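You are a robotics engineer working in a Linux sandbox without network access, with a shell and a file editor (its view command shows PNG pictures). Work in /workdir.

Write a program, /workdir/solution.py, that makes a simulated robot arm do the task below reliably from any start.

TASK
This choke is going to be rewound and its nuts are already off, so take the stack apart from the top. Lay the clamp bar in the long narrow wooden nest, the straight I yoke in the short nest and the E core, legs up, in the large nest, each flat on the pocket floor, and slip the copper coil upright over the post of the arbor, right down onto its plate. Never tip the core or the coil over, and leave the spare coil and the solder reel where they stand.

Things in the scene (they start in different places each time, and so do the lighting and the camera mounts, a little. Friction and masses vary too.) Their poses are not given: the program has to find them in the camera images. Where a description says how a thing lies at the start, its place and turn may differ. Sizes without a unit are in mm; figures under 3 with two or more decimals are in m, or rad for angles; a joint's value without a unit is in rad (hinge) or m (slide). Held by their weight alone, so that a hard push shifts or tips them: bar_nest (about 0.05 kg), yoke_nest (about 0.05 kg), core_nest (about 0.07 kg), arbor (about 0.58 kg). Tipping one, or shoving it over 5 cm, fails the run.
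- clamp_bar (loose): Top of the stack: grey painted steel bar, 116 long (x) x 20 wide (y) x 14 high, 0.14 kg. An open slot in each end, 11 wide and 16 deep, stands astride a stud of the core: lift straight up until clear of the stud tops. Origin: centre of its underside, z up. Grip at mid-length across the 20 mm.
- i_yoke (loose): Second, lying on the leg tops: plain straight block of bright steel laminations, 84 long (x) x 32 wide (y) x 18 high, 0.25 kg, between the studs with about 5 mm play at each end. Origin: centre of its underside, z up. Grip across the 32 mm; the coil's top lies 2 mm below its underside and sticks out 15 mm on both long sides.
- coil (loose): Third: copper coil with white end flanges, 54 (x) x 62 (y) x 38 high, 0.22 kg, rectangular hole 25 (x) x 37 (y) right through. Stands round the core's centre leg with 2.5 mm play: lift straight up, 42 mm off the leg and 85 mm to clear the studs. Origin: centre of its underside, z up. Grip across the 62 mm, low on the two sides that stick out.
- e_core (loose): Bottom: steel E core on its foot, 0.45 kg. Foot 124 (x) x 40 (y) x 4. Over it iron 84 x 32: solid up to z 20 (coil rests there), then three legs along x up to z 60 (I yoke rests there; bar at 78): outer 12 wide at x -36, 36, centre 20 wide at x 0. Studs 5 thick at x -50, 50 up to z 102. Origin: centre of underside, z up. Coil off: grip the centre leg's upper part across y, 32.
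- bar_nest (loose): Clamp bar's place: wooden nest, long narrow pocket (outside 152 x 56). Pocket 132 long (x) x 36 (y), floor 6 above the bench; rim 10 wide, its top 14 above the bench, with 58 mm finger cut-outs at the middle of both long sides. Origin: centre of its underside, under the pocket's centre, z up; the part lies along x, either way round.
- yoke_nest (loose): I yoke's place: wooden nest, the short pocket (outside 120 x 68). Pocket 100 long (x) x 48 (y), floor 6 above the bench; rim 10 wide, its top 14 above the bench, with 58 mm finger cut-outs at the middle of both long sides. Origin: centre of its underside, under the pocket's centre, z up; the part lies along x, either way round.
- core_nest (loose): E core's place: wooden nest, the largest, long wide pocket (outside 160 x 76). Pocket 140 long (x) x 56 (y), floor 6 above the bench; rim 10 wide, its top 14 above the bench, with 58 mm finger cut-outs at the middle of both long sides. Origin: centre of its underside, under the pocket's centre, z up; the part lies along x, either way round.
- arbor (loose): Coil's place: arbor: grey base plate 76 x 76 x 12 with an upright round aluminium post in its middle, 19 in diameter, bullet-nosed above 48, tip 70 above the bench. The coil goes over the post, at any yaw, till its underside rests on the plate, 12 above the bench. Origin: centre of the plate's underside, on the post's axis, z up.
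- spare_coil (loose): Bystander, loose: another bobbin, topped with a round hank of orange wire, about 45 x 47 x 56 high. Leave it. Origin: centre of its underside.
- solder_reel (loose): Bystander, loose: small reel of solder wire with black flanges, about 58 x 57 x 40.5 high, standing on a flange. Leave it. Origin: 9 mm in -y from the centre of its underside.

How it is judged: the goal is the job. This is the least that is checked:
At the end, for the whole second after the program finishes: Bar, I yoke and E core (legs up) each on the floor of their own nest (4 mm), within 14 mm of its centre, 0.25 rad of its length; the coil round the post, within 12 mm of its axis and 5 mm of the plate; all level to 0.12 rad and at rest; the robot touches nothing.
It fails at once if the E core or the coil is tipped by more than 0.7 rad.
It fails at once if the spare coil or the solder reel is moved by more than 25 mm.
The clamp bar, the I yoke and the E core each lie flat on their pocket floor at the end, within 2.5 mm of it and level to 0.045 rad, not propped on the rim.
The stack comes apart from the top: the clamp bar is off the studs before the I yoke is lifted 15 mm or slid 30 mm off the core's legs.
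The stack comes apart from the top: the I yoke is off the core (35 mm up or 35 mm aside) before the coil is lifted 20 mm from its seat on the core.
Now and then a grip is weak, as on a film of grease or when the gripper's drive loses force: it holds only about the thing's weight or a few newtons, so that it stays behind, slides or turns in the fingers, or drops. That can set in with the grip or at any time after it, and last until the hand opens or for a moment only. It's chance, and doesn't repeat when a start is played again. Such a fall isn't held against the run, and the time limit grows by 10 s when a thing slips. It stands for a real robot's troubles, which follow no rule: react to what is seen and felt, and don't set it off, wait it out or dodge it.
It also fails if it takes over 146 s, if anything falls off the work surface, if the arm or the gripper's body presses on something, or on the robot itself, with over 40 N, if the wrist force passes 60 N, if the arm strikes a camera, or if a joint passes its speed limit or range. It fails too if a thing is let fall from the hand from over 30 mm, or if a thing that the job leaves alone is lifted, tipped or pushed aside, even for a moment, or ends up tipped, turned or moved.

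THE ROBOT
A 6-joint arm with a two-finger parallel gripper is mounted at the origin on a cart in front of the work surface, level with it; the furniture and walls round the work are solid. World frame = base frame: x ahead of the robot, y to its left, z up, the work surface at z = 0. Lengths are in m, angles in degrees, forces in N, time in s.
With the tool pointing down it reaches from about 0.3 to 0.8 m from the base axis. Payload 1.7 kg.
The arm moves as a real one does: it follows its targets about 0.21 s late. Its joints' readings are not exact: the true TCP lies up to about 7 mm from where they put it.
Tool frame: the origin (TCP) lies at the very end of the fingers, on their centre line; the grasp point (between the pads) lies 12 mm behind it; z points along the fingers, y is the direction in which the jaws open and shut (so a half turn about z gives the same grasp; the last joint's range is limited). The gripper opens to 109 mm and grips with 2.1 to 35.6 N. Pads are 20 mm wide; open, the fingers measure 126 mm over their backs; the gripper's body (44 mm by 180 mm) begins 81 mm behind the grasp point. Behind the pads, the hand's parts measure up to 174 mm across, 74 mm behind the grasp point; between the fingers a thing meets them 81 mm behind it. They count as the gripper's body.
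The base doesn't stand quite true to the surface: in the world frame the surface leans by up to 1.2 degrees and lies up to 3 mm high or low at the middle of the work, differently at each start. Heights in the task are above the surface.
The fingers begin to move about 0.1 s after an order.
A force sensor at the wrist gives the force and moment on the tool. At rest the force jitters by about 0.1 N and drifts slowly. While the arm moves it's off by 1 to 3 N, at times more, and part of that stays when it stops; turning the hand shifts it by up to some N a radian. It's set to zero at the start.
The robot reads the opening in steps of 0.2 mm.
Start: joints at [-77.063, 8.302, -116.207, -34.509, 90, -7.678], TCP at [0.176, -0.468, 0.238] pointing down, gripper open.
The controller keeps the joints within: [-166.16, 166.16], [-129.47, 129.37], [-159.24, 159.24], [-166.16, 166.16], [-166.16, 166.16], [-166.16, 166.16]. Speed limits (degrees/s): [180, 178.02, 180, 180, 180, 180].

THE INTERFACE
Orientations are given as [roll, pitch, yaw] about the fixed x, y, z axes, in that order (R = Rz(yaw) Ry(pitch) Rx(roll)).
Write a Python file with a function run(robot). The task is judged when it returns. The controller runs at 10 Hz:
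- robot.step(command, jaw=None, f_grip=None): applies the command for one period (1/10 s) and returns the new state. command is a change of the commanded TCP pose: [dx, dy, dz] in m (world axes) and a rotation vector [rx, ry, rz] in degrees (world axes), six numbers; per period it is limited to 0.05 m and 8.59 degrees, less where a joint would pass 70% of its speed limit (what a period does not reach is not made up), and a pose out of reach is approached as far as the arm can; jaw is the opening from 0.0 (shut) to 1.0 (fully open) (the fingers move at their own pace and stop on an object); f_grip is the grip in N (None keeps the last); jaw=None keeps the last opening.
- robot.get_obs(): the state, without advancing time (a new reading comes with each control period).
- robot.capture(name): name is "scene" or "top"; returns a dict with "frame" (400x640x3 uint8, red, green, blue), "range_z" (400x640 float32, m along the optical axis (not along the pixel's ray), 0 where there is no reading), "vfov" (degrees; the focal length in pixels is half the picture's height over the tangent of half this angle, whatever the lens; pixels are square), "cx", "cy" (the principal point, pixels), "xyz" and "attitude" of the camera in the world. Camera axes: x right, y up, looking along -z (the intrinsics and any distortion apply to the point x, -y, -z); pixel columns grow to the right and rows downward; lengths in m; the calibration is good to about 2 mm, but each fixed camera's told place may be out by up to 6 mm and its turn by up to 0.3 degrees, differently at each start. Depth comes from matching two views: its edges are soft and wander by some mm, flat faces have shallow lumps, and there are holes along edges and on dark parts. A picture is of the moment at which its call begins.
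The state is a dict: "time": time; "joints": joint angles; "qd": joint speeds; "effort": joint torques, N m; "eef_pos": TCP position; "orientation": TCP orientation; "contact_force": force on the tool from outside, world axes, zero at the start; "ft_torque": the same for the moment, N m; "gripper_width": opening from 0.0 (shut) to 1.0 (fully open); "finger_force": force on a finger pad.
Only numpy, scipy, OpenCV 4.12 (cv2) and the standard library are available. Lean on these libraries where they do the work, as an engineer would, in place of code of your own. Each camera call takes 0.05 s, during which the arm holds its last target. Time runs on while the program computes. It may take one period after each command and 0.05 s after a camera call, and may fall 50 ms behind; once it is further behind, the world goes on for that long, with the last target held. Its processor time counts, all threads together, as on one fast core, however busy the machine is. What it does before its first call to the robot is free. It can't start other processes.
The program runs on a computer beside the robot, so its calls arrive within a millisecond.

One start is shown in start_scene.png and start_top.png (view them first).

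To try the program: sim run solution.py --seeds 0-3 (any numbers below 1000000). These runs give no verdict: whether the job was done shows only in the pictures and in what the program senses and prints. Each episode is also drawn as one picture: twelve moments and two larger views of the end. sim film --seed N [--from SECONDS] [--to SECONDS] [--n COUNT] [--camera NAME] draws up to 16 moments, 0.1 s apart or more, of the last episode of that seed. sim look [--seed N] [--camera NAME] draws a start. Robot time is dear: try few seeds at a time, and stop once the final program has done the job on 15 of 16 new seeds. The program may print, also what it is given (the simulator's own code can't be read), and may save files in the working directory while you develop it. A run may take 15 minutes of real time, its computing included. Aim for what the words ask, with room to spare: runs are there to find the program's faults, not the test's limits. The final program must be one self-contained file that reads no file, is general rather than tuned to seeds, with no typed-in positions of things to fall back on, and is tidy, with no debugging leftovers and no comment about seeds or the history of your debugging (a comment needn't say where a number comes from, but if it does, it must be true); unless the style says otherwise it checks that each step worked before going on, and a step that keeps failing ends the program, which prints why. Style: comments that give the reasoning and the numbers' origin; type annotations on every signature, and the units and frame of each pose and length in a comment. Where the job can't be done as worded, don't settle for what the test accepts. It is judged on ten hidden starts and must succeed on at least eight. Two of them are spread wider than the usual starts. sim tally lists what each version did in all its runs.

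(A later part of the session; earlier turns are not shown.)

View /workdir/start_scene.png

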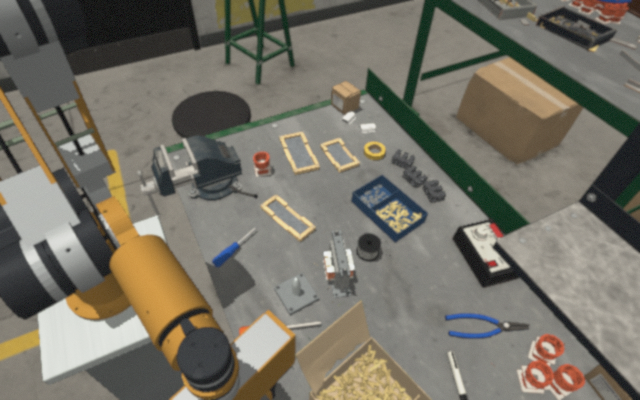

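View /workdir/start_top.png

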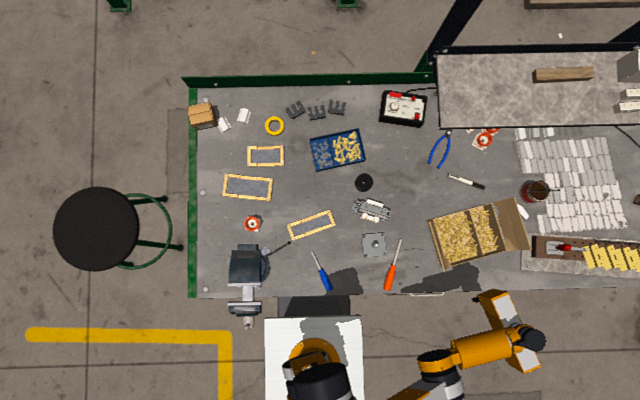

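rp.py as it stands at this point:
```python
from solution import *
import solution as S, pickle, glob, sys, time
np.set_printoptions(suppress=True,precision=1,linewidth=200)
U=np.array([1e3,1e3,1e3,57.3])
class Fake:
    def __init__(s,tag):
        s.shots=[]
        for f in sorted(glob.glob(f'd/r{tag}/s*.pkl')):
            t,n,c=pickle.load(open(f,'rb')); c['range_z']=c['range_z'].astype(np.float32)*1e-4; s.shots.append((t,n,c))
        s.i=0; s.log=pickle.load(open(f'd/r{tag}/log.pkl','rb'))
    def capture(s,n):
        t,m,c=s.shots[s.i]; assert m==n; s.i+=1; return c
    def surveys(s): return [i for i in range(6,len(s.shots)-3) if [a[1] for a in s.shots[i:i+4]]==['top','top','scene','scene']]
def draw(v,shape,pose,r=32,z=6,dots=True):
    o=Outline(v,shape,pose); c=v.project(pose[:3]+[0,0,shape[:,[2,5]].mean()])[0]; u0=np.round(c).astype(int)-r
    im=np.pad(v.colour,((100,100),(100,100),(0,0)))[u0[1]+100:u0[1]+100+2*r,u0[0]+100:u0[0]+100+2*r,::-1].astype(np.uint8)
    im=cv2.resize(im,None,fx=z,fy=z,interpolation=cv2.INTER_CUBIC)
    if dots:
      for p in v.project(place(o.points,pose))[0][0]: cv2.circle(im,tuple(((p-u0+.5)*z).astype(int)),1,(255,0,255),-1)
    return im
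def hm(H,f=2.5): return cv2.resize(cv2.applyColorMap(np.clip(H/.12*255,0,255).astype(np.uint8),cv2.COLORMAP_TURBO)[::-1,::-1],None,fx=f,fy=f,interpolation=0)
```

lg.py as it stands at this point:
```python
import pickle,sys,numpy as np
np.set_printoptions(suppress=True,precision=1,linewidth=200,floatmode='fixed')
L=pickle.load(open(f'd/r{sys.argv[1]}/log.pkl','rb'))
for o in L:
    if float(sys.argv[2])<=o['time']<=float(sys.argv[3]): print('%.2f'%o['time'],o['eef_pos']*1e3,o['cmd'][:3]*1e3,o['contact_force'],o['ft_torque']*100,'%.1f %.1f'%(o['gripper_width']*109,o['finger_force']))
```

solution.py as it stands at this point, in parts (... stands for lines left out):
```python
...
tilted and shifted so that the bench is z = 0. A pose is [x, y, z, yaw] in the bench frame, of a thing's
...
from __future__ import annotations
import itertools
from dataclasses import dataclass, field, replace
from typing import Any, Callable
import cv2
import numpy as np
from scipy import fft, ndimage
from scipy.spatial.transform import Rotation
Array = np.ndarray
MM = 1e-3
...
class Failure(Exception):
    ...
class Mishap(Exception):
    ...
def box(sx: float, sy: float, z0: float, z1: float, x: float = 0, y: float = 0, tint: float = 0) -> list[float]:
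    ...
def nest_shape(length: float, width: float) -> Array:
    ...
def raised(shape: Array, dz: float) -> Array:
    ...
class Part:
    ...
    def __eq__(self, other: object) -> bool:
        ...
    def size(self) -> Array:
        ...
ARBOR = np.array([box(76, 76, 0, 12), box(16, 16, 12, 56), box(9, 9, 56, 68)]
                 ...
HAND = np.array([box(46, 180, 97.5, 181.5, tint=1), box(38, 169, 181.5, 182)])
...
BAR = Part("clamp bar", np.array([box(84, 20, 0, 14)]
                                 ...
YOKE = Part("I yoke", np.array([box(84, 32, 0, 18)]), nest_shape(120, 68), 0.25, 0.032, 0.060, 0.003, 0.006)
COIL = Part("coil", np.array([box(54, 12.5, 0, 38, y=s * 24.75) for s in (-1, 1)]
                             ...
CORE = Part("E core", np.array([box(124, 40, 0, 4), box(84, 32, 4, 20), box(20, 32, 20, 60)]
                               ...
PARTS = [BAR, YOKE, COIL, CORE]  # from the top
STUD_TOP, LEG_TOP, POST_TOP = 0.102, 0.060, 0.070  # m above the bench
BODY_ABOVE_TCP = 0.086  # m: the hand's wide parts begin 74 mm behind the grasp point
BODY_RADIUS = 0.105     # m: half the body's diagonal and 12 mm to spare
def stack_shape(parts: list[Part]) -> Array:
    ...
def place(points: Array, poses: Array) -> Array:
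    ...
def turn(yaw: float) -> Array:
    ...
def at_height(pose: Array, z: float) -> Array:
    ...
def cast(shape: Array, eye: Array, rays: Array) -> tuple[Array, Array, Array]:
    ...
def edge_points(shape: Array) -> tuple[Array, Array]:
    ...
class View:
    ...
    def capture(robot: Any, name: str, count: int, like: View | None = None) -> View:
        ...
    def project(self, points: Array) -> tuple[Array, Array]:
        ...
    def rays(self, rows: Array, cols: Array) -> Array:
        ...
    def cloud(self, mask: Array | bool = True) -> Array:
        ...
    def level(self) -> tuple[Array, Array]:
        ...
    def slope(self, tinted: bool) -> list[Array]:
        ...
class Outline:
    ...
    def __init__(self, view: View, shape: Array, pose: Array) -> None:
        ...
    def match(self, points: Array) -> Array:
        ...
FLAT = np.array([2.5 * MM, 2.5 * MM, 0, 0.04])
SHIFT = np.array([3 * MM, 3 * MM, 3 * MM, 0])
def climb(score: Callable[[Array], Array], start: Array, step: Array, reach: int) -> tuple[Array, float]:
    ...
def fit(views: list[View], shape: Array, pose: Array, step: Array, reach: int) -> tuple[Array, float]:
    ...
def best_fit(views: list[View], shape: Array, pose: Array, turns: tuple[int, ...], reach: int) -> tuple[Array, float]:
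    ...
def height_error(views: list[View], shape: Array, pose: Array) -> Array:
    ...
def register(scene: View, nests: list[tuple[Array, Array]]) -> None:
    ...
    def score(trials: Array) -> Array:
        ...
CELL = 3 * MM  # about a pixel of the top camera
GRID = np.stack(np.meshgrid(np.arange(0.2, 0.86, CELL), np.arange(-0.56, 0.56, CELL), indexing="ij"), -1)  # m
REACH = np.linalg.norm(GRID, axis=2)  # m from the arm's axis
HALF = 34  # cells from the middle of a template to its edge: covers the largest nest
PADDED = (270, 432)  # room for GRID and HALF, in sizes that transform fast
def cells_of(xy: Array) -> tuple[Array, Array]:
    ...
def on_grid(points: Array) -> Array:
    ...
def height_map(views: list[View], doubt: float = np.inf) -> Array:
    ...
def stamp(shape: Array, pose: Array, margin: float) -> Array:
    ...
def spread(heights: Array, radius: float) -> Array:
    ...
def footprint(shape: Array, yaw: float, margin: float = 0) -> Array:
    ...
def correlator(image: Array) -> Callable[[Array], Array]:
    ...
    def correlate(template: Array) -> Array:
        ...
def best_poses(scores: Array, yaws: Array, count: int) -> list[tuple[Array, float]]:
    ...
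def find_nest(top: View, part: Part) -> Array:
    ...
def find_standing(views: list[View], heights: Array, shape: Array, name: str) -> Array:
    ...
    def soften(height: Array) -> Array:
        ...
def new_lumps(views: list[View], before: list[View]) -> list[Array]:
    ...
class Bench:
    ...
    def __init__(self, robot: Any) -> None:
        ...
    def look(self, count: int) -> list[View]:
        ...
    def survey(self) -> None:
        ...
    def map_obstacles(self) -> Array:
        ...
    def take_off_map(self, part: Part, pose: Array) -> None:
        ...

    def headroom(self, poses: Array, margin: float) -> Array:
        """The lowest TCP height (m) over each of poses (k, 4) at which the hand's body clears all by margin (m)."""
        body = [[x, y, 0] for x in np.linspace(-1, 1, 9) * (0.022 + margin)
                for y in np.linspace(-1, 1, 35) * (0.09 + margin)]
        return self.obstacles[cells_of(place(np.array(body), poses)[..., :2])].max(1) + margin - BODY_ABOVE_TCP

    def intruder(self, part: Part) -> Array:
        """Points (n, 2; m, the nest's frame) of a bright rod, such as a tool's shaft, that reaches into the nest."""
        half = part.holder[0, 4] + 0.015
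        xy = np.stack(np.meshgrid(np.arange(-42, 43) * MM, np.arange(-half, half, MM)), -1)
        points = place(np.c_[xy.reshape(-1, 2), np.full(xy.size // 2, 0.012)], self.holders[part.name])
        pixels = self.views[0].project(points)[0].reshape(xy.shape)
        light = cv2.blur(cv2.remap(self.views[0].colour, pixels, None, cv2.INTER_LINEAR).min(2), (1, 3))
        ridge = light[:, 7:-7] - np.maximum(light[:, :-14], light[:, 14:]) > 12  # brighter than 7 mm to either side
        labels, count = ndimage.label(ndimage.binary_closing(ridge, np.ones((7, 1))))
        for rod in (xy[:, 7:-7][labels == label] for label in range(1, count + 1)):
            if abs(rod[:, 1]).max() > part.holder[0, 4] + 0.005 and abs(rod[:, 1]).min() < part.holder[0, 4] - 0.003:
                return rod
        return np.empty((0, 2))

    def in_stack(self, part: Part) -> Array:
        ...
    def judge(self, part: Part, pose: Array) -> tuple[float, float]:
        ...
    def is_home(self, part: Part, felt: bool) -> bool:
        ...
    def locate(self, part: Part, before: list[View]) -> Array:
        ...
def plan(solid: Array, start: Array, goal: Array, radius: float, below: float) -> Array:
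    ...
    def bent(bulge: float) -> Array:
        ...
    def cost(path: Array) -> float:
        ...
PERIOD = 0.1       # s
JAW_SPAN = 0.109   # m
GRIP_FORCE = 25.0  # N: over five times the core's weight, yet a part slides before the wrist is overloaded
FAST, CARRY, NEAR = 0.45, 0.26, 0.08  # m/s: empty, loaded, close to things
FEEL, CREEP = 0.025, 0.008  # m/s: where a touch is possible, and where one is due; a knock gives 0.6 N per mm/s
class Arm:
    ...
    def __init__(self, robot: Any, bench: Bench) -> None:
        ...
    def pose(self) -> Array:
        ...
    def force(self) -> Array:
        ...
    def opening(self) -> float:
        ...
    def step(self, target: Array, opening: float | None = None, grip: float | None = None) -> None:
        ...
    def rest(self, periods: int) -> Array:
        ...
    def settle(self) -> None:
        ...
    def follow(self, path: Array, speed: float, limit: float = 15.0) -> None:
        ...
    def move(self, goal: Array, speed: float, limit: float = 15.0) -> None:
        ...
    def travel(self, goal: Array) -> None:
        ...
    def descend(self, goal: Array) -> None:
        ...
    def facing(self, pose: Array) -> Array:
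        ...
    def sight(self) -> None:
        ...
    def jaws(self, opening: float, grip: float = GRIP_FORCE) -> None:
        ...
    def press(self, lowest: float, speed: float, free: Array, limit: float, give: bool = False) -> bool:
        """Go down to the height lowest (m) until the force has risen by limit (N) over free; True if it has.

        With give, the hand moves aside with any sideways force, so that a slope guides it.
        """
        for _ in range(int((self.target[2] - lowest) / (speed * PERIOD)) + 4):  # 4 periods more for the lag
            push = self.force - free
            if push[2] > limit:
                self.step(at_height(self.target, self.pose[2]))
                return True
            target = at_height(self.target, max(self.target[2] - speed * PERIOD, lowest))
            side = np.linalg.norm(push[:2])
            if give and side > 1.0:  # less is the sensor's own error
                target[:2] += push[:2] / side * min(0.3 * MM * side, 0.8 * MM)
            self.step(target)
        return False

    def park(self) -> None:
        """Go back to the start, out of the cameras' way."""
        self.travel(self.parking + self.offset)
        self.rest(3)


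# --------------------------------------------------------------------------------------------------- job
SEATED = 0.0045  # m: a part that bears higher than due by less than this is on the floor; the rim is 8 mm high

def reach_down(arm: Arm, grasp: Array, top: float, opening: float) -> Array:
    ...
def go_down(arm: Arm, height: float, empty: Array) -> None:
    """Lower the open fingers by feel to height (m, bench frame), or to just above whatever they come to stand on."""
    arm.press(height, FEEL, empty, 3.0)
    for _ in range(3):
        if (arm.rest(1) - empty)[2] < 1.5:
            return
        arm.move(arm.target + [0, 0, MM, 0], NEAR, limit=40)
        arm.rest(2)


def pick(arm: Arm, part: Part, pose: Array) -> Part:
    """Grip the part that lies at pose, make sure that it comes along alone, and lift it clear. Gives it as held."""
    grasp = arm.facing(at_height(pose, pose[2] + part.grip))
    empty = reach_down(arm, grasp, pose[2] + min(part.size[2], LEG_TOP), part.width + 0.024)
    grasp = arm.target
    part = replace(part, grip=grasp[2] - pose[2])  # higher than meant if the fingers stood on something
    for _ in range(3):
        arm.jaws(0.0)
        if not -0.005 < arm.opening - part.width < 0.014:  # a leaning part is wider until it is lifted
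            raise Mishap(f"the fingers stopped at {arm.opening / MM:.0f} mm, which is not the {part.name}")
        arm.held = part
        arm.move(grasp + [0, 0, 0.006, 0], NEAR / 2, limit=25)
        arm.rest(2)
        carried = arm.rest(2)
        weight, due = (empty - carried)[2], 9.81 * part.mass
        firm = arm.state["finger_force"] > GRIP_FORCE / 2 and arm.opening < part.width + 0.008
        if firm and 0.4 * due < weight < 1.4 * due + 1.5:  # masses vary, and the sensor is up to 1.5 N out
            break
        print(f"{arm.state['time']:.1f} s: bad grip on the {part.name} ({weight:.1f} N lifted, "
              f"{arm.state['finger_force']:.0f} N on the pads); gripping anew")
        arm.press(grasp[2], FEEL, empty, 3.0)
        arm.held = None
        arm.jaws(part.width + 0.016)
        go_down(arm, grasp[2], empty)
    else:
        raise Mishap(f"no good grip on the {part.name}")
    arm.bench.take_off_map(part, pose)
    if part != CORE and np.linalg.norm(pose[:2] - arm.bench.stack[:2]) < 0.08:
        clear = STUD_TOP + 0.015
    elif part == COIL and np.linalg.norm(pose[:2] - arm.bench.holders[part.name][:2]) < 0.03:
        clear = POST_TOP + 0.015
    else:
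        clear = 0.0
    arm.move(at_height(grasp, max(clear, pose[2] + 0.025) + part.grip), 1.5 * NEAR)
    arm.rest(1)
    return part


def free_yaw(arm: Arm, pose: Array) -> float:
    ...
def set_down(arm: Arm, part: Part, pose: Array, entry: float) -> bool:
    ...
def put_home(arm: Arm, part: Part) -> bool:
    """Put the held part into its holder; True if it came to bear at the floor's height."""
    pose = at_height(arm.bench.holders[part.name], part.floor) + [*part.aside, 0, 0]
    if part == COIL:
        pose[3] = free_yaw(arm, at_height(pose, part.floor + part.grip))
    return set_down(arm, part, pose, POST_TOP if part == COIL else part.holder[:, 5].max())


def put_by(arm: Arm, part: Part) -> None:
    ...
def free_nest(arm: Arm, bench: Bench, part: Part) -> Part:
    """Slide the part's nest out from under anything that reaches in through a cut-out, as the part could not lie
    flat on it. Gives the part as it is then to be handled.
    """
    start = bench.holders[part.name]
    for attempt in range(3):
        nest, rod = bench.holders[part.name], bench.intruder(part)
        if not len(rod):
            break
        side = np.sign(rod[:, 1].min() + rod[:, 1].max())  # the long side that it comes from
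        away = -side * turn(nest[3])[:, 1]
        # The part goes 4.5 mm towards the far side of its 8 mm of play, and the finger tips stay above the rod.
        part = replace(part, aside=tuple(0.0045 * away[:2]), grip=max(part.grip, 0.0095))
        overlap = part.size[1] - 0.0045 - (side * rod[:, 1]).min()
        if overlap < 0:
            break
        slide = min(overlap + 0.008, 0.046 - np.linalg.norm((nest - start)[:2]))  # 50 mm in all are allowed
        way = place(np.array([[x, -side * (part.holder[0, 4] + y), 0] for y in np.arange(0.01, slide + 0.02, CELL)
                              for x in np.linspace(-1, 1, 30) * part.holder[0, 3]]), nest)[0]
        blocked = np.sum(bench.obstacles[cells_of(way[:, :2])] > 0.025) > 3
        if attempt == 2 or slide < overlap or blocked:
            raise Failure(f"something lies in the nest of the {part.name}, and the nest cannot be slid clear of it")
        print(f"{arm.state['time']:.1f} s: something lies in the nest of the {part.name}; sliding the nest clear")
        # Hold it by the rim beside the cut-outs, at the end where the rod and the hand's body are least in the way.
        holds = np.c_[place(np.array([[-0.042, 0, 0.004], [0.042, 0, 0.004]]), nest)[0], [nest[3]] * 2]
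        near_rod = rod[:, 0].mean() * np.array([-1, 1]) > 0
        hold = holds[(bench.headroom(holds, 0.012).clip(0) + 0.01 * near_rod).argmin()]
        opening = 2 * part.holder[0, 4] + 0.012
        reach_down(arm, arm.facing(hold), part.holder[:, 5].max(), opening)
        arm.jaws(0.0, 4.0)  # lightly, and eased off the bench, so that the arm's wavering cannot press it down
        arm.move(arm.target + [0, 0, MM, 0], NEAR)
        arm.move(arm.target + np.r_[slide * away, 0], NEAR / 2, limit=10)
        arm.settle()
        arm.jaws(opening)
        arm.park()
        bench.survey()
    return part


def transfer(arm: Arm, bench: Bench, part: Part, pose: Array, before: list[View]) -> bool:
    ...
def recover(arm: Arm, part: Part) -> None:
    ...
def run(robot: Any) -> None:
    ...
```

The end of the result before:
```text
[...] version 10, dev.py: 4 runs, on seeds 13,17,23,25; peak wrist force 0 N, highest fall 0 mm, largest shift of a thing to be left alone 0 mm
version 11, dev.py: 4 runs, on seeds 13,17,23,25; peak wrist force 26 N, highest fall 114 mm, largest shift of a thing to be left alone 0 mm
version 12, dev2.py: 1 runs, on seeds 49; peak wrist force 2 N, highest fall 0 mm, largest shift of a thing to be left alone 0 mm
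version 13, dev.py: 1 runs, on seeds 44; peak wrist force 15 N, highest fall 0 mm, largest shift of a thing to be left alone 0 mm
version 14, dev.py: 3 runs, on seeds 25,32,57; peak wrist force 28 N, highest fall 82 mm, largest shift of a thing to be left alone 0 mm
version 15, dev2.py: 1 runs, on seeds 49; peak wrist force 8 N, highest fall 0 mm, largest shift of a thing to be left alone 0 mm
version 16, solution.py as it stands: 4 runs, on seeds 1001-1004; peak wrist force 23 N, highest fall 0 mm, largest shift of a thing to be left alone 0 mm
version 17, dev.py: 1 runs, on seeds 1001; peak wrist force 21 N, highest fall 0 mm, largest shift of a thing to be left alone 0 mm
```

```bash
cd /workdir && cat > hr.py <<'E'
from rp import *
import os
for d in sorted(glob.glob('d/r*')):
    tag=d[3:]; F=Fake(tag); B=Bench(F)
    out=[]
    for n,p,z in [('stack',B.stack,.027)]+[(P.name[:6],B.holders[P.name],P.floor+P.grip) for P in (BAR,YOKE,CORE)]:
        out.append('%s %s lack %s'%(n,(p*U)[[0,1,3]].round(),[int(1e3*max(B.headroom(p,m)[0]-z,0)) for m in (0,.006,.012)]))
    print(tag,' | '.join(out))
E
python3 hr.py
```

```text
21086 stack [ 607. -254.   90.] lack [0, 0, 0] | clamp  [583. 103. 108.] lack [0, 0, 0] | I yoke [449. -57.  82.] lack [0, 0, 0] | E core [ 456. -247.   91.] lack [0, 0, 0]
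2965 stack [ 537. -385.   89.] lack [43, 52, 60] | clamp  [ 462. -285.   75.] lack [0, 12, 18] | I yoke [652. 186. 108.] lack [0, 0, 0] | E core [469. -20. 103.] lack [0, 0, 0]
29651 stack [ 537. -385.   89.] lack [43, 52, 60] | clamp  [ 462. -285.   75.] lack [0, 12, 18] | I yoke [652. 186. 108.] lack [0, 0, 0] | E core [469. -20. 103.] lack [0, 0, 0]
33258 stack [ 595. -245.   89.] lack [0, 0, 0] | clamp  [447. -57.  94.] lack [0, 0, 0] | I yoke [616. 250.  94.] lack [0, 0, 0] | E core [ 437. -251.   85.] lack [0, 0, 0]
34517 stack [ 553. -169.  115.] lack [0, 0, 0] | clamp  [593. 119.  97.] lack [0, 0, 0] | I yoke [ 572. -330.   92.] lack [0, 0, 0] | E core [430. -98.  84.] lack [0, 0, 0]
42588 stack [ 553. -366.  168.] lack [0, 0, 0] | clamp  [692. 126.  98.] lack [0, 0, 0] | I yoke [ 538. -171.   90.] lack [0, 0, 0] | E core [587. 211.  84.] lack [0, 0, 0]
50357 stack [ 647. -306.  101.] lack [0, 0, 0] | clamp  [628. 307. 108.] lack [0, 0, 0] | I yoke [520.  31.  95.] lack [0, 0, 0] | E core [615.  92.  95.] lack [0, 0, 0]
55877 stack [ 566. -359.  100.] lack [0, 0, 0] | clamp  [ 459. -253.  101.] lack [0, 0, 0] | I yoke [441. -49. 106.] lack [0, 0, 0] | E core [627. 224.  85.] lack [0, 0, 0]
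57724 stack [ 569. -297.   91.] lack [0, 0, 0] | clamp  [ 417. -169.   79.] lack [0, 0, 0] | I yoke [530. 226.  84.] lack [0, 0, 0] | E core [457.  49.  76.] lack [0, 0, 0]
58600 stack [ 529. -251.   37.] lack [0, 0, 0] | clamp  [476. -66.  78.] lack [0, 0, 0] | I yoke [ 393. -291.   91.] lack [0, 12, 18] | E core [603. 145.  93.] lack [0, 0, 0]
61948 stack [ 592. -329.  139.] lack [0, 0, 0] | clamp  [466. 258. 103.] lack [1, 13, 27] | I yoke [434.   7.  74.] lack [0, 0, 0] | E core [598. 182.  96.] lack [0, 0, 0]
62464 stack [ 598. -243.  113.] lack [0, 0, 0] | clamp  [430. 289.  94.] lack [0, 3, 37] | I yoke [592. 180. 104.] lack [0, 0, 0] | E core [448.  20. 102.] lack [0, 0, 0]
73576 stack [ 551. -287.  128.] lack [0, 0, 3] | clamp  [680. 105.  85.] lack [0, 0, 0] | I yoke [ 365. -295.   81.] lack [7, 36, 52] | E core [ 433. -113.  101.] lack [0, 0, 0]
7685 stack [ 571. -241.   88.] lack [0, 0, 0] | clamp  [445.  40.  94.] lack [0, 0, 0] | I yoke [ 397. -283.   77.] lack [0, 0, 48] | E core [630. 100.  96.] lack [0, 0, 0]
86229 stack [ 567. -274.  156.] lack [0, 0, 0] | clamp  [672. 122.  72.] lack [0, 0, 0] | I yoke [524. -34. 102.] lack [0, 0, 0] | E core [498. 197.  81.] lack [0, 0, 0]
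92083 stack [ 589. -181.   87.] lack [0, 0, 0] | clamp  [ 430. -171.  105.] lack [0, 0, 0] | I yoke [442. 225.  97.] lack [20, 31, 41] | E core [608. 177.  96.] lack [0, 0, 0]
98114 stack [ 629. -319.  110.] lack [0, 0, 0] | clamp  [ 415. -165.   85.] lack [0, 0, 0] | I yoke [609. 110.  87.] lack [0, 0, 0] | E core [510.  -2. 108.] lack [0, 0, 0]
```

```bash
cd /workdir && cat > hr2.py <<'E'
from rp import *
F=Fake('29651'); B=Bench(F)
for m in (0,.006):
  for dx in (0,-.008,.008):
    print('margin',m,'dx',dx)
    for dy in (0,-.005,-.010,-.015):
        P=np.array([np.r_[place(np.array([[dx,dy,0]]),B.stack)[0,0],B.stack[3]+np.radians(t)] for t in (-30,-20,-15,-10,-5,0,5,10,15,20,30)])
        print(dy,(B.headroom(P,m)*1e3).round())
i,j=cells_of(B.stack[:2]); np.set_printoptions(linewidth=250)
print(GRID[i-45:i-15,j,0]*1e3); print(GRID[i,j-16:j+20,1]*1e3)
print((B.obstacles[i-45:i-15,j-16:j+20]*1e3).astype(int))
E
python3 hr2.py
```

```text
margin 0 dx 0
0 [66. 66. 66. 66. 66. 71. 61. 49. 32.  7.  7.]
-0.005 [60. 49. 49. 46. 49. 49. 41. 33. 22.  7.  7.]
-0.01 [38. 31. 29. 29. 38. 29. 30. 20.  7.  7.  8.]
-0.015 [ 7.  7.  7.  7.  7. 29.  7.  7.  7.  7.  8.]
margin 0 dx -0.008
0 [62. 62. 60. 62. 66. 61. 43. 32. 14.  8.  8.]
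-0.005 [49. 43. 43. 43. 43. 41. 33. 22.  8.  8.  8.]
-0.01 [29. 29. 29. 29. 29. 19. 20.  8.  8.  8.  8.]
-0.015 [ 7.  7.  7.  7.  7.  8.  8.  8.  8.  8. 16.]
margin 0 dx 0.008
0 [60. 71. 71. 71. 66. 71. 71. 70. 49. 32.  7.]
-0.005 [46. 62. 60. 60. 60. 60. 66. 41. 33. 22.  7.]
-0.01 [38. 43. 38. 38. 38. 38. 43. 30. 20.  7.  7.]
-0.015 [16. 29. 29.  7.  7. 29. 29. 19.  7.  7.  7.]
margin 0.006 dx 0
0 [77. 77. 77. 77. 77. 80. 80. 79. 56. 36. 14.]
-0.005 [77. 77. 77. 72. 77. 77. 77. 60. 53. 31. 14.]
-0.01 [72. 55. 55. 66. 66. 66. 68. 60. 49. 24. 14.]
-0.015 [49. 44. 44. 44. 44. 49. 49. 37. 28. 14. 14.]
margin 0.006 dx -0.008
0 [80. 77. 77. 77. 77. 80. 76. 56. 36. 14. 14.]
-0.005 [72. 68. 66. 72. 72. 77. 71. 53. 31. 14. 22.]
-0.01 [55. 49. 49. 52. 55. 55. 47. 49. 24. 14. 22.]
-0.015 [37. 35. 35. 35. 44. 49. 36. 28. 14. 22. 22.]
margin 0.006 dx 0.008
0 [72. 80. 80. 80. 80. 80. 80. 80. 73. 53. 22.]
-0.005 [72. 77. 77. 77. 77. 77. 77. 77. 62. 49. 13.]
-0.01 [66. 72. 68. 66. 66. 66. 72. 77. 60. 38. 14.]
-0.015 [52. 49. 49. 49. 44. 52. 49. 55. 37. 22. 14.]
[401. 404. 407. 410. 413. 416. 419. 422. 425. 428. 431. 434. 437. 440. 443. 446. 449. 452. 455. 458. 461. 464. 467. 470. 473. 476. 479. 482. 485. 488.]
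[-434. -431. -428. -425. -422. -419. -416. -413. -410. -407. -404. -401. -398. -395. -392. -389. -386. -383. -380. -377. -374. -371. -368. -365. -362. -359. -356. -353. -350. -347. -344. -341. -338. -335. -332. -329.]
[[50 44 44 ...  0  0  0]
 [50 44 39 ...  0  0  0]
 [49 43 41 ...  0  0  0]
 ...
 [ 0  0  0 ...  6  6  7]
 [ 0  0  0 ...  5  5  4]
 [ 0  0  0 ...  2  2  2]]
```

```bash
cd /workdir && cp solution.py before_room.py && cat > e1.py <<'E'
exec(open('ed.py').read())
rep('''    def intruder(self''','''    def roomiest(self, pose: Array, along: float, across: float, twist: float) -> Array:
        """The TCP pose, or if the hand's body lacks room there, the best one that is shifted by up to along and
        across (m; the tool's x and y) and turned by up to twist (rad).
        """
        steps = np.array(list(itertools.product((-1, 0, 1), (-1, -0.5, 0, 0.5, 1), (-1, -0.5, 0, 0.5, 1))))
        shifts = place(steps * [along, across, 0], pose)[0]
        poses = np.c_[shifts, pose[3] + twist * steps[:, 2]]
        lack = sum((self.headroom(poses, margin) - pose[2]).clip(0) for margin in (0, 3 * MM, 6 * MM))
        return poses[(lack + 0.008 * abs(steps).sum(1)).argmin()]  # leave the middle only for a clear gain

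    def intruder(self''')
rep('''        """Go down to the height lowest (m) until the force has risen by limit (N) over free; True if it has.

        With give, the hand moves aside with any sideways force, so that a slope guides it.
        """''','''        """Go down to the height lowest (m) until the force has risen by limit (N) over free; True if it has.

        With give, the hand moves aside with any sideways force, so that a slope guides it.
        """''')
rep('''            push = self.force - free
            if push[2] > limit:
                self.step(at_height(self.target, self.pose[2]))
                return True
            target = at_height(self.target, max(self.target[2] - speed * PERIOD, lowest))
            side = np.linalg.norm(push[:2])
''','''            push = self.force - free
            side = np.linalg.norm(push[:2])
            if push[2] > limit or side > limit + 6:  # a steep slope wedges the hand with little upward force
                self.step(at_height(self.target, self.pose[2]))
                return True
            target = at_height(self.target, max(self.target[2] - speed * PERIOD, lowest))
''')
rep('''        self.travel(self.parking + self.offset)
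        self.rest(3)
''','''        try:
            self.travel(self.parking + self.offset)
        except Mishap:  # something is not on the map: pass over it at the start's height
            self.move(at_height(self.target, self.parking[2]), NEAR, limit=25)
            self.travel(self.parking + self.offset)
        self.rest(3)
''')
rep('''    arm.press(height, FEEL, empty, 3.0)
    for _ in range(3):
        if (arm.rest(1) - empty)[2] < 1.5:
            return
''','''    arm.press(height, FEEL, empty, 3.0, give=True)
    for _ in range(5):
        push = arm.rest(1) - empty
        if push[2] < 1.5 and np.linalg.norm(push[:2]) < 4:
            return
''')
rep('''    grasp = arm.facing(at_height(pose, pose[2] + part.grip))
    empty = reach_down(arm, grasp, pose[2] + min(part.size[2], LEG_TOP), part.width + 0.024)
''','''    # Beside something tall the hand may stand off across the jaws, or turned: closing draws the part into line.
    grasp = arm.facing(arm.bench.roomiest(at_height(pose, pose[2] + part.grip), 0, 0.01, np.radians(15)))
    opening = part.width + 0.024 + 2 * np.linalg.norm((grasp - pose)[:2])
    empty = reach_down(arm, grasp, pose[2] + min(part.size[2], LEG_TOP), opening)
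''')
rep('''        pose[3] = free_yaw(arm, at_height(pose, part.floor + part.grip))
''','''        pose[3] = free_yaw(arm, at_height(pose, part.floor + part.grip))
    elif not any(part.aside):  # half of the pocket's 8 mm of play may go to making room for the hand
        pose[:2] = arm.bench.roomiest(at_height(pose, part.floor + part.grip), 0.004, 0.004, 0)[:2]
''')
rep('''        blocked = np.sum(bench.obstacles[cells_of(way[:, :2])] > 0.025) > 3
''','''        blocked = np.sum(cv2.medianBlur(height_map(bench.views), 3)[cells_of(way[:, :2])] > 0.025) > 3
''')
save()
E
python3 e1.py; cat > hr3.py <<'E'
from rp import *
for d in sorted(glob.glob('d/r*')):
    tag=d[3:]; F=Fake(tag); B=Bench(F); t=time.process_time()
    out=[]
    for P in PARTS:
        p=at_height(B.stack,P.seat+P.grip); r=B.roomiest(p,0,.01,np.radians(15))-p
        if abs(r).max()>1e-4: out.append('pick %s %s'%(P.name,r*U))
        if P!=COIL:
            p=at_height(B.holders[P.name],P.floor+P.grip); r=B.roomiest(p,.004,.004,0)-p
            if abs(r).max()>1e-4: out.append('put %s %s'%(P.name,r*U))
            rod=B.intruder(P)
            if len(rod):
                side = np.sign(rod[:, 1].min() + rod[:, 1].max()); overlap = P.size[1] - 0.0045 - (side * rod[:, 1]).min(); slide=min(overlap+.008,.046)
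                way = place(np.array([[x, -side * (P.holder[0, 4] + y), 0] for y in np.arange(0.01, slide + 0.02, CELL) for x in np.linspace(-1, 1, 30) * P.holder[0, 3]]), B.holders[P.name])[0]
                h=cv2.medianBlur(height_map(B.views),3)[cells_of(way[:,:2])]
                out.append('rod %s slide %.0f blocked %d max %.0f'%(P.name,slide*1e3,(h>.025).sum(),h.max()*1e3))
    print(tag,'%.2f'%(time.process_time()-t),out)
E
python3 hr3.py
```

```text
21086 0.02 []
2965 0.02 ['put clamp bar [ 1.   3.9 -0.   0. ]', 'pick I yoke [-0. -0.  0. 15.]', 'pick coil [10.  -0.1  0.  15. ]', 'pick E core [10.  -0.1  0.  15. ]']
29651 0.04 ['put clamp bar [ 1.   3.9 -0.   0. ]', 'pick I yoke [-0. -0.  0. 15.]', 'pick coil [10.  -0.1  0.  15. ]', 'pick E core [10.  -0.1  0.  15. ]']
33258 0.04 []
34517 0.04 []
42588 0.04 []
50357 0.03 []
55877 0.03 []
57724 0.02 []
58600 0.06 ['put I yoke [-4.  -0.1 -0.   0. ]', 'rod I yoke slide 23 blocked 0 max 5']
61948 0.03 []
62464 0.04 []
73576 0.09 ['put I yoke [ 0.6  4.  -0.   0. ]', 'rod I yoke slide 46 blocked 0 max 6']
7685 0.07 ['rod I yoke slide 25 blocked 0 max 4']
86229 0.03 []
92083 0.04 ['put I yoke [ 4.   0.5 -0.   0. ]']
98114 0.04 []
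```

```bash
cd /workdir && awk 'length>120' solution.py; cat solution.py wrap.txt > dev.py && sim run dev.py --seeds 1001,1003,8,34 2>&1 | tail -60
```

```text
seed 1001: ran (90.65 s, 1.95 s of it while the program computed)
  peaks (forces smoothed over 0.04 s; joint_speed as a share of its limit): {'wrist_N': 11.37, 'joint_speed': 0.49}
  printed:
    8.3 s: bad grip on the clamp bar (1.4 N lifted, 12 N on the pads); gripping anew
    22.6 s: the clamp bar is in its place
    44.0 s: the I yoke is in its place
    68.8 s: the coil is in its place
    89.0 s: the E core is in its place
    All four parts are in their places.
    tag 29651
seed 1003: ran (94.27 s, 3.38 s of it while the program computed)
  peaks (forces smoothed over 0.04 s; joint_speed as a share of its limit): {'wrist_N': 13.2, 'joint_speed': 0.47}
  printed:
    20.2 s: the clamp bar is in its place
    20.2 s: something lies in the nest of the I yoke; sliding the nest clear
    49.0 s: the I yoke is in its place
    72.9 s: the coil is in its place
    92.3 s: the E core is in its place
    All four parts are in their places.
    tag 76857
seed 8: ran (22.47 s, 1.77 s of it while the program computed)
  peaks (forces smoothed over 0.04 s; joint_speed as a share of its limit): {'wrist_N': 7.99, 'joint_speed': 0.43}
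  printed:
    20.9 s: the clamp bar is in its place
    Stopped: something lies in the nest of the I yoke, and the nest cannot be slid clear of it
    tag 73576
seed 34: ran (88.62 s, 3.02 s of it while the program computed)
  peaks (forces smoothed over 0.04 s; joint_speed as a share of its limit): {'wrist_N': 20.53, 'joint_speed': 0.45}
  printed:
    19.8 s: the clamp bar is in its place
    41.6 s: the I yoke is in its place
    63.5 s: the coil is in its place
    71.7 s: bad grip on the E core (1.6 N lifted, 19 N on the pads); gripping anew
    86.6 s: the E core is in its place
    All four parts are in their places.
    tag 92083
seed 8 drawn, picture: /workdir/pics/film_60_8.png
seed 34 drawn, picture: /workdir/pics/film_60_34.png
seed 1001 drawn, picture: /workdir/pics/film_60_1001.png
seed 1003 drawn, picture: /workdir/pics/film_60_1003.png
4 run
```

```bash
cd /workdir && cat > hr4.py <<'E'
from rp import *
F=Fake('73576'); B=Bench(F); P=YOKE
for k in [None]+F.surveys():
    if k: F.i=k; B.survey()
    rod=B.intruder(P); side = np.sign(rod[:, 1].min() + rod[:, 1].max()); overlap = P.size[1] - 0.0045 - (side * rod[:, 1]).min(); slide=min(overlap+.008,.046)
    way = place(np.array([[x, -side * (P.holder[0, 4] + y), 0] for y in np.arange(0.01, slide + 0.02, CELL) for x in np.linspace(-1, 1, 30) * P.holder[0, 3]]), B.holders[P.name])[0]
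    h=cv2.medianBlur(height_map(B.views),3)[cells_of(way[:,:2])]
    print(B.holders[P.name]*U,rod.min(0)*1e3,rod.max(0)*1e3,overlap*1e3,slide*1e3,(h>.025).sum(),h.max())
    cv2.imwrite(f'd/n{k}.png',np.hstack([draw(v,P.holder,B.holders[P.name],r=50,z=6,dots=False) for v in B.views]))
    print(k)
E
python3 hr4.py
```

View /workdir/pics/film_60_1001.png

```text
[ 365.2 -295.     0.    81.3] [ -1. -29.] [18. 45.] 40.49999999999998 46.0 0 0.0057317573
None
[ 365.2 -295.2    0.    81.3] [  0. -29.] [18. 45.] 40.49999999999998 46.0 4 0.13298313
10
```

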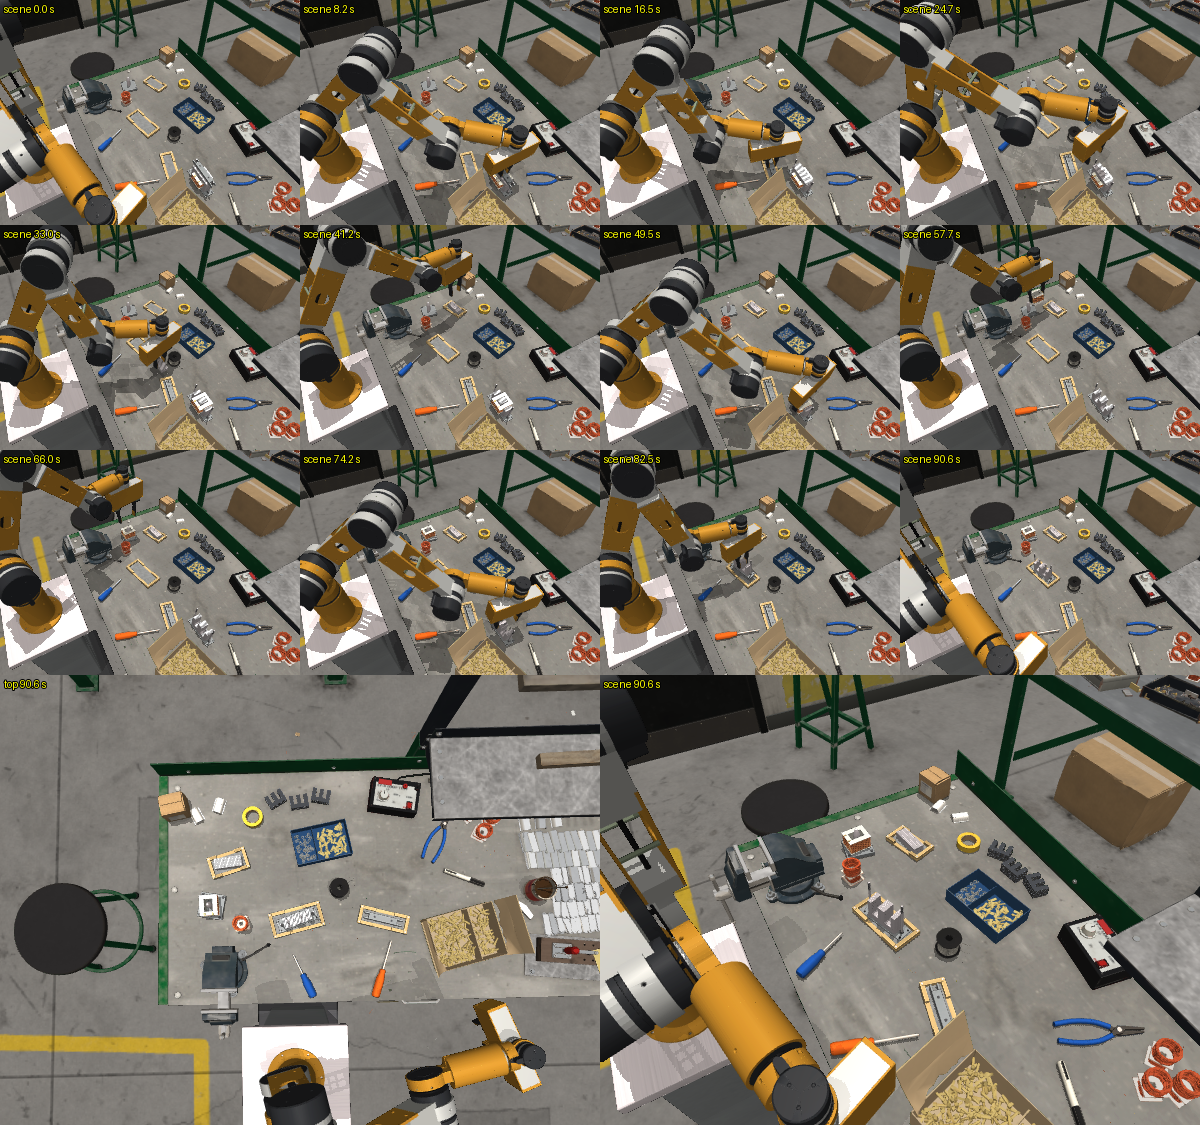

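```bash
cd /workdir && cat > e2.py <<'E'
exec(open('ed.py').read())
rep('''        blocked = np.sum(cv2.medianBlur(height_map(bench.views), 3)[cells_of(way[:, :2])] > 0.025) > 3
''','''        ahead = cv2.medianBlur(height_map(bench.views), 3)[cells_of(way[:, :2])]
        blocked = np.sum((ahead > 0.025) & (ahead < 0.08)) > 6  # a loose thing; anything higher only overhangs
''')
save()
E
python3 e2.py; cat solution.py wrap.txt > dev.py && sim run dev.py --seeds 8,3,2001,2002 2>&1 | tail -60; python3 lg.py 92083 32 39
```

```text
seed 8: ran (137.18 s, 3.68 s of it while the program computed)
  peaks (forces smoothed over 0.04 s; joint_speed as a share of its limit): {'wrist_N': 18.33, 'joint_speed': 0.44}
  printed:
    21.5 s: the clamp bar is in its place
    21.5 s: something lies in the nest of the I yoke; sliding the nest clear
    Stopped: the I yoke is not in its place after five tries
    tag 73576
seed 3: ran (92.67 s, 3.07 s of it while the program computed)
  peaks (forces smoothed over 0.04 s; joint_speed as a share of its limit): {'wrist_N': 8.59, 'joint_speed': 0.64}
  printed:
    18.6 s: the clamp bar is in its place
    18.6 s: something lies in the nest of the I yoke; sliding the nest clear
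    47.4 s: the I yoke is in its place
    71.1 s: the coil is in its place
    90.7 s: the E core is in its place
    All four parts are in their places.
    tag 58600
seed 2001: ran (87.48 s, 3.08 s of it while the program computed)
  peaks (forces smoothed over 0.04 s; joint_speed as a share of its limit): {'wrist_N': 20.7, 'joint_speed': 0.39}
  printed:
    22.8 s: the clamp bar is in its place
    29.8 s: bad grip on the I yoke (0.8 N lifted, 7 N on the pads); gripping anew
    46.5 s: the I yoke is in its place
    66.8 s: the coil is in its place
    85.5 s: the E core is in its place
    All four parts are in their places.
    tag 92591
seed 2002: ran (107.93 s, 3.03 s of it while the program computed)
  peaks (forces smoothed over 0.04 s; joint_speed as a share of its limit): {'wrist_N': 12.91, 'joint_speed': 0.45}
  printed:
    20.5 s: the clamp bar is in its place
    41.5 s: the I yoke is in its place
    62.4 s: the coil is in its place
    106.1 s: the E core is in its place
    All four parts are in their places.
    tag 39374
seed 3 drawn, picture: /workdir/pics/film_64_3.png
seed 8 drawn, picture: /workdir/pics/film_64_8.png
seed 2001 drawn, picture: /workdir/pics/film_64_2001.png
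seed 2002 drawn, picture: /workdir/pics/film_64_2002.png
4 run
32.02 [447.2 232.0 114.1] [-0.0  0.0 -8.6] [-0.1 -0.2 -1.5] [ 1.7 -0.4 -0.1] 31.9 24.9
32.12 [447.7 232.3 108.6] [ -0.0   0.0 -10.2] [-0.2  0.3 -2.3] [1.7 0.7 1.2] 31.9 24.9
32.22 [447.2 232.1  98.9] [ -0.0   0.0 -10.7] [-0.4 -0.4 -3.1] [ 1.7 -0.9  0.4] 31.9 24.9
32.32 [446.8 232.0  88.5] [ -0.0   0.0 -10.2] [ 0.3  0.1 -2.2] [ 1.0 -0.8  1.1] 31.9 24.9
32.42 [446.7 232.0  78.3] [-0.0  0.0 -8.6] [-0.2 -0.5 -2.5] [1.5 1.2 1.1] 31.9 24.9
32.52 [446.5 231.9  68.5] [-0.0  0.0 -6.0] [-0.8 -0.7 -3.1] [ 2.3 -0.9  0.2] 31.9 24.9
32.62 [446.3 231.9  60.3] [-0.0  0.0 -2.2] [-0.1 -0.1 -2.5] [ 3.2 -0.2  0.3] 31.9 24.9
32.72 [446.3 231.9  54.9] [0.0 0.0 0.0] [-0.0 -0.2 -3.1] [ 1.7 -0.6  0.4] 31.9 24.9
32.82 [446.5 232.0  52.5] [0.0 0.0 0.0] [ 0.0  0.1 -2.6] [0.3 0.1 0.0] 31.9 24.9
32.92 [446.9 232.2  52.1] [0.0 0.0 0.0] [-0.2 -0.3 -2.2] [ 1.1 -0.6 -0.0] 31.9 24.9
33.02 [447.1 232.3  52.1] [0.0 0.0 0.0] [ 0.2  0.0 -2.2] [ 0.5  0.4 -0.5] 31.9 24.9
33.12 [447.1 232.2  51.9] [0.0 0.0 0.0] [ 0.1  0.1 -2.6] [2.4 1.0 0.2] 31.9 24.9
33.22 [447.0 232.2  51.6] [0.0 0.0 0.0] [ 0.0 -0.0 -2.2] [ 2.5 -0.4  0.4] 31.9 24.9
33.32 [447.0 232.2  51.4] [0.0 0.0 0.0] [-0.0  0.1 -2.3] [ 1.0  0.3 -0.6] 31.9 24.9
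33.42 [447.0 232.2  51.3] [-0.0  0.0 -2.5] [ 0.0  0.2 -2.3] [ 1.2 -0.2  0.2] 31.9 24.9
33.52 [447.2 232.3  50.6] [-0.0  0.0 -2.5] [ 0.0 -0.1 -2.5] [ 1.5 -0.6 -0.3] 31.9 24.9
33.62 [447.1 232.2  48.6] [-0.0  0.0 -1.4] [ 0.0  0.2 -2.4] [2.3 0.1 0.5] 31.9 24.9
33.72 [446.9 232.1  46.4] [0.0 0.0 0.0] [-0.2  0.3 -2.5] [0.9 0.4 1.3] 31.9 24.9
33.82 [446.8 232.1  45.2] [0.0 0.0 0.0] [ 0.1  0.0 -2.7] [ 0.9 -0.5  0.3] 31.9 24.9
33.92 [446.9 232.2  45.0] [0.0 0.0 0.0] [-0.1 -0.0 -2.5] [2.2 0.4 0.6] 31.9 24.9
34.02 [447.0 232.2  45.1] [0.0 0.0 0.0] [-0.1 -0.0 -2.1] [ 1.9  0.3 -0.5] 31.9 24.9
34.12 [446.8 232.1  44.9] [0.0 0.0 0.0] [ 0.2  0.2 -2.4] [1.6 1.4 0.9] 31.9 24.9
34.22 [446.7 232.1  44.8] [-0.0  0.0 -2.5] [-0.1 -0.2 -2.3] [-0.1  1.4  0.4] 31.9 24.9
34.32 [446.9 232.2  44.1] [-0.0  0.0 -2.5] [ 0.1  0.1 -2.1] [ 1.5 -0.7  0.5] 31.9 24.9
34.42 [446.8 232.2  42.1] [-0.0  0.0 -2.5] [ 0.3  0.3 -2.6] [1.3 0.6 0.8] 31.9 24.9
34.52 [446.5 232.1  39.5] [-0.0  0.0 -2.5] [ 0.5  0.3 -2.1] [1.1 0.1 0.2] 31.9 24.9
34.62 [446.4 232.0  36.9] [-0.0  0.0 -2.5] [-0.1 -0.3 -2.8] [ 1.8 -0.3  0.3] 31.9 24.9
34.72 [446.3 232.0  34.4] [-0.0  0.0 -2.5] [-0.2  0.2 -2.1] [ 1.6 -1.1  0.8] 31.9 24.9
34.82 [446.1 232.0  31.9] [-0.0  0.0 -2.5] [-0.3 -0.2 -2.3] [ 1.4 -1.5  0.3] 31.9 24.9
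34.92 [446.0 231.9  29.3] [-0.0  0.0 -2.5] [-0.0  0.3 -2.7] [1.3 0.1 0.0] 31.9 24.9
35.02 [445.7 231.8  26.8] [-0.0  0.0 -2.0] [-0.1  0.5 -2.1] [ 1.7 -0.5  0.4] 31.9 24.9
35.12 [445.4 231.7  24.3] [0.0 0.0 0.0] [ 0.1  0.3 -2.5] [ 1.1 -0.9 -1.2] 31.9 24.9
35.22 [445.5 231.7  22.9] [0.0 0.0 0.0] [-0.2  0.1 -2.5] [ 0.2  0.3 -0.1] 31.9 24.9
35.32 [446.2 232.0  22.8] [0.0 0.0 0.0] [ 0.3  0.2 -2.4] [ 1.6 -2.4  0.6] 31.9 24.9
35.42 [446.5 232.3  23.0] [-0.0  0.0 -0.8] [-0.1  0.2 -2.5] [ 1.7 -0.1  0.7] 31.9 24.9
35.52 [446.7 232.4  22.8] [-0.0  0.0 -0.8] [ 0.2  0.2 -2.4] [1.7 0.7 0.4] 31.9 24.9
35.62 [446.7 232.4  22.1] [-0.0  0.0 -0.8] [ 0.1  0.2 -2.3] [1.1 0.5 0.4] 31.9 24.9
35.72 [446.7 232.4  21.2] [-0.0  0.0 -0.8] [ 0.2  0.1 -2.5] [1.3 0.2 0.5] 31.9 24.9
35.82 [446.7 232.4  20.4] [-0.0  0.0 -0.8] [ 0.2 -0.2 -2.2] [ 1.7 -0.1 -0.2] 31.9 24.9
35.92 [446.7 232.4  19.6] [-0.0  0.0 -0.8] [ 0.0  0.2 -2.3] [ 1.9  0.3 -0.8] 31.9 24.9
36.02 [446.7 232.4  18.8] [-0.0  0.0 -0.8] [ 0.0  0.2 -2.3] [ 0.8 -0.2 -0.9] 31.9 24.9
36.12 [446.7 232.4  18.0] [-0.0  0.0 -0.8] [ 0.1  0.1 -2.4] [0.8 0.2 0.1] 31.9 24.9
36.22 [446.9 232.5  17.4] [-0.0  0.0 -0.8] [ 0.9 -0.3 -0.4] [-4.0  8.2  2.3] 31.9 24.9
36.32 [447.5 232.7  17.2] [-0.0  0.0 -0.8] [ 2.0 -0.4  1.9] [-9.4 19.3  5.6] 31.9 24.9
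36.42 [448.0 232.9  16.9] [ 0.0 -0.0  3.2] [ 3.6 -0.4  4.9] [-15.9  28.5   9.8] 31.9 24.9
36.52 [448.0 232.9  16.9] [-0.0  0.0 -0.8] [4.6 0.1 3.2] [-8.1  3.6  7.5] 31.9 24.9
36.62 [448.0 232.9  16.9] [-0.0  0.0 -0.8] [4.2 0.4 3.0] [-2.7  4.8  2.7] 31.9 24.9
36.72 [448.0 232.8  16.9] [-0.0  0.0 -0.8] [4.5 0.3 3.1] [-4.4  4.4  4.2] 31.9 24.9
36.82 [448.0 232.9  16.9] [-0.0  0.0 -0.8] [4.4 0.5 3.2] [-5.0  4.2  4.6] 31.9 24.9
36.92 [448.0 232.9  16.9] [-0.0  0.0 -0.8] [4.4 0.5 3.1] [-5.1  4.8  4.8] 31.9 24.9
37.02 [448.1 232.8  16.8] [-0.0  0.0 -0.8] [ 6.0 -0.1 10.5] [-18.0  55.5   7.5] 31.9 24.9
37.12 [448.3 232.9  16.6] [-0.0  0.0 -0.8] [ 8.5 -0.3 16.4] [-29.3  77.7  15.0] 31.9 24.9
37.22 [448.7 232.9  16.5] [ 0.0 -0.0  5.0] [10.5 -0.9 16.6] [-33.7  59.0  21.9] 31.9 24.9
37.32 [448.8 232.9  16.5] [0.0 0.0 0.0] [13.1  0.7 10.7] [-10.7 -20.1  14.8] 31.9 24.9
37.42 [448.5 232.8  16.7] [0.0 0.0 0.0] [7.4 0.7 6.0] [ -2.8 -22.6   6.8] 41.7 0.0
37.52 [448.1 232.7  16.8] [0.0 0.0 0.0] [4.9 0.3 3.7] [ -3.2 -18.4   5.8] 47.2 0.0
37.62 [447.9 232.6  16.8] [0.0 0.0 0.0] [4.7 0.1 3.5] [ -1.5 -17.0   5.1] 48.0 0.0
37.72 [447.7 232.6  16.9] [0.0 0.0 0.0] [3.0 0.0 2.0] [ -0.8 -10.9   2.5] 48.0 0.0
37.82 [447.2 232.4  17.1] [ 0.0 -0.0  5.5] [2.7 0.3 2.1] [ -0.3 -11.1   2.4] 48.0 0.0
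37.92 [445.7 231.9  18.2] [ 0.0 -0.0 14.4] [-0.1  0.2 -0.9] [ 0.1  1.6 -1.0] 48.0 0.0
38.02 [445.1 231.7  25.0] [ 0.1 -0.0 20.4] [-1.1 -0.2 -0.2] [1.6 0.7 0.1] 48.0 0.0
38.12 [445.6 231.8  38.9] [ 0.1 -0.0 23.4] [-0.5  0.5 -0.1] [ 1.8 -0.6 -0.7] 48.0 0.0
38.22 [445.1 231.7  57.5] [ 0.1 -0.0 23.4] [ 0.7 -0.1 -0.3] [ 2.7 -1.5  1.1] 48.0 0.0
38.32 [443.9 231.3  78.3] [ 0.1 -0.0 20.4] [-0.3 -1.0  0.2] [ 1.0 -0.2 -0.8] 48.0 0.0
38.42 [444.6 231.5 100.5] [ 0.0 -0.0 14.4] [0.4 0.3 0.1] [1.6 0.2 0.4] 48.0 0.0
38.52 [445.1 231.7 119.9] [ 0.0 -0.0  5.5] [ 0.8 -0.0  0.8] [1.4 0.3 0.6] 48.0 0.0
38.62 [445.2 231.7 133.5] [0.0 0.0 0.0] [-0.2 -0.4  0.3] [ 2.2  0.9 -1.2] 48.0 0.0
38.72 [445.1 231.7 140.1] [ 0.0 -3.2  0.1] [0.2 0.0 0.1] [0.3 0.6 0.4] 48.0 0.0
38.82 [445.1 230.9 142.0] [ 0.0 -9.3  0.3] [-0.1  0.3 -0.1] [ 4.5  1.2 -0.4] 48.0 0.0
38.92 [447.3 226.7 144.0] [ -0.1 -14.9   0.5] [0.4 0.5 0.7] [ 5.2 -2.2  0.8] 48.0 0.0
```

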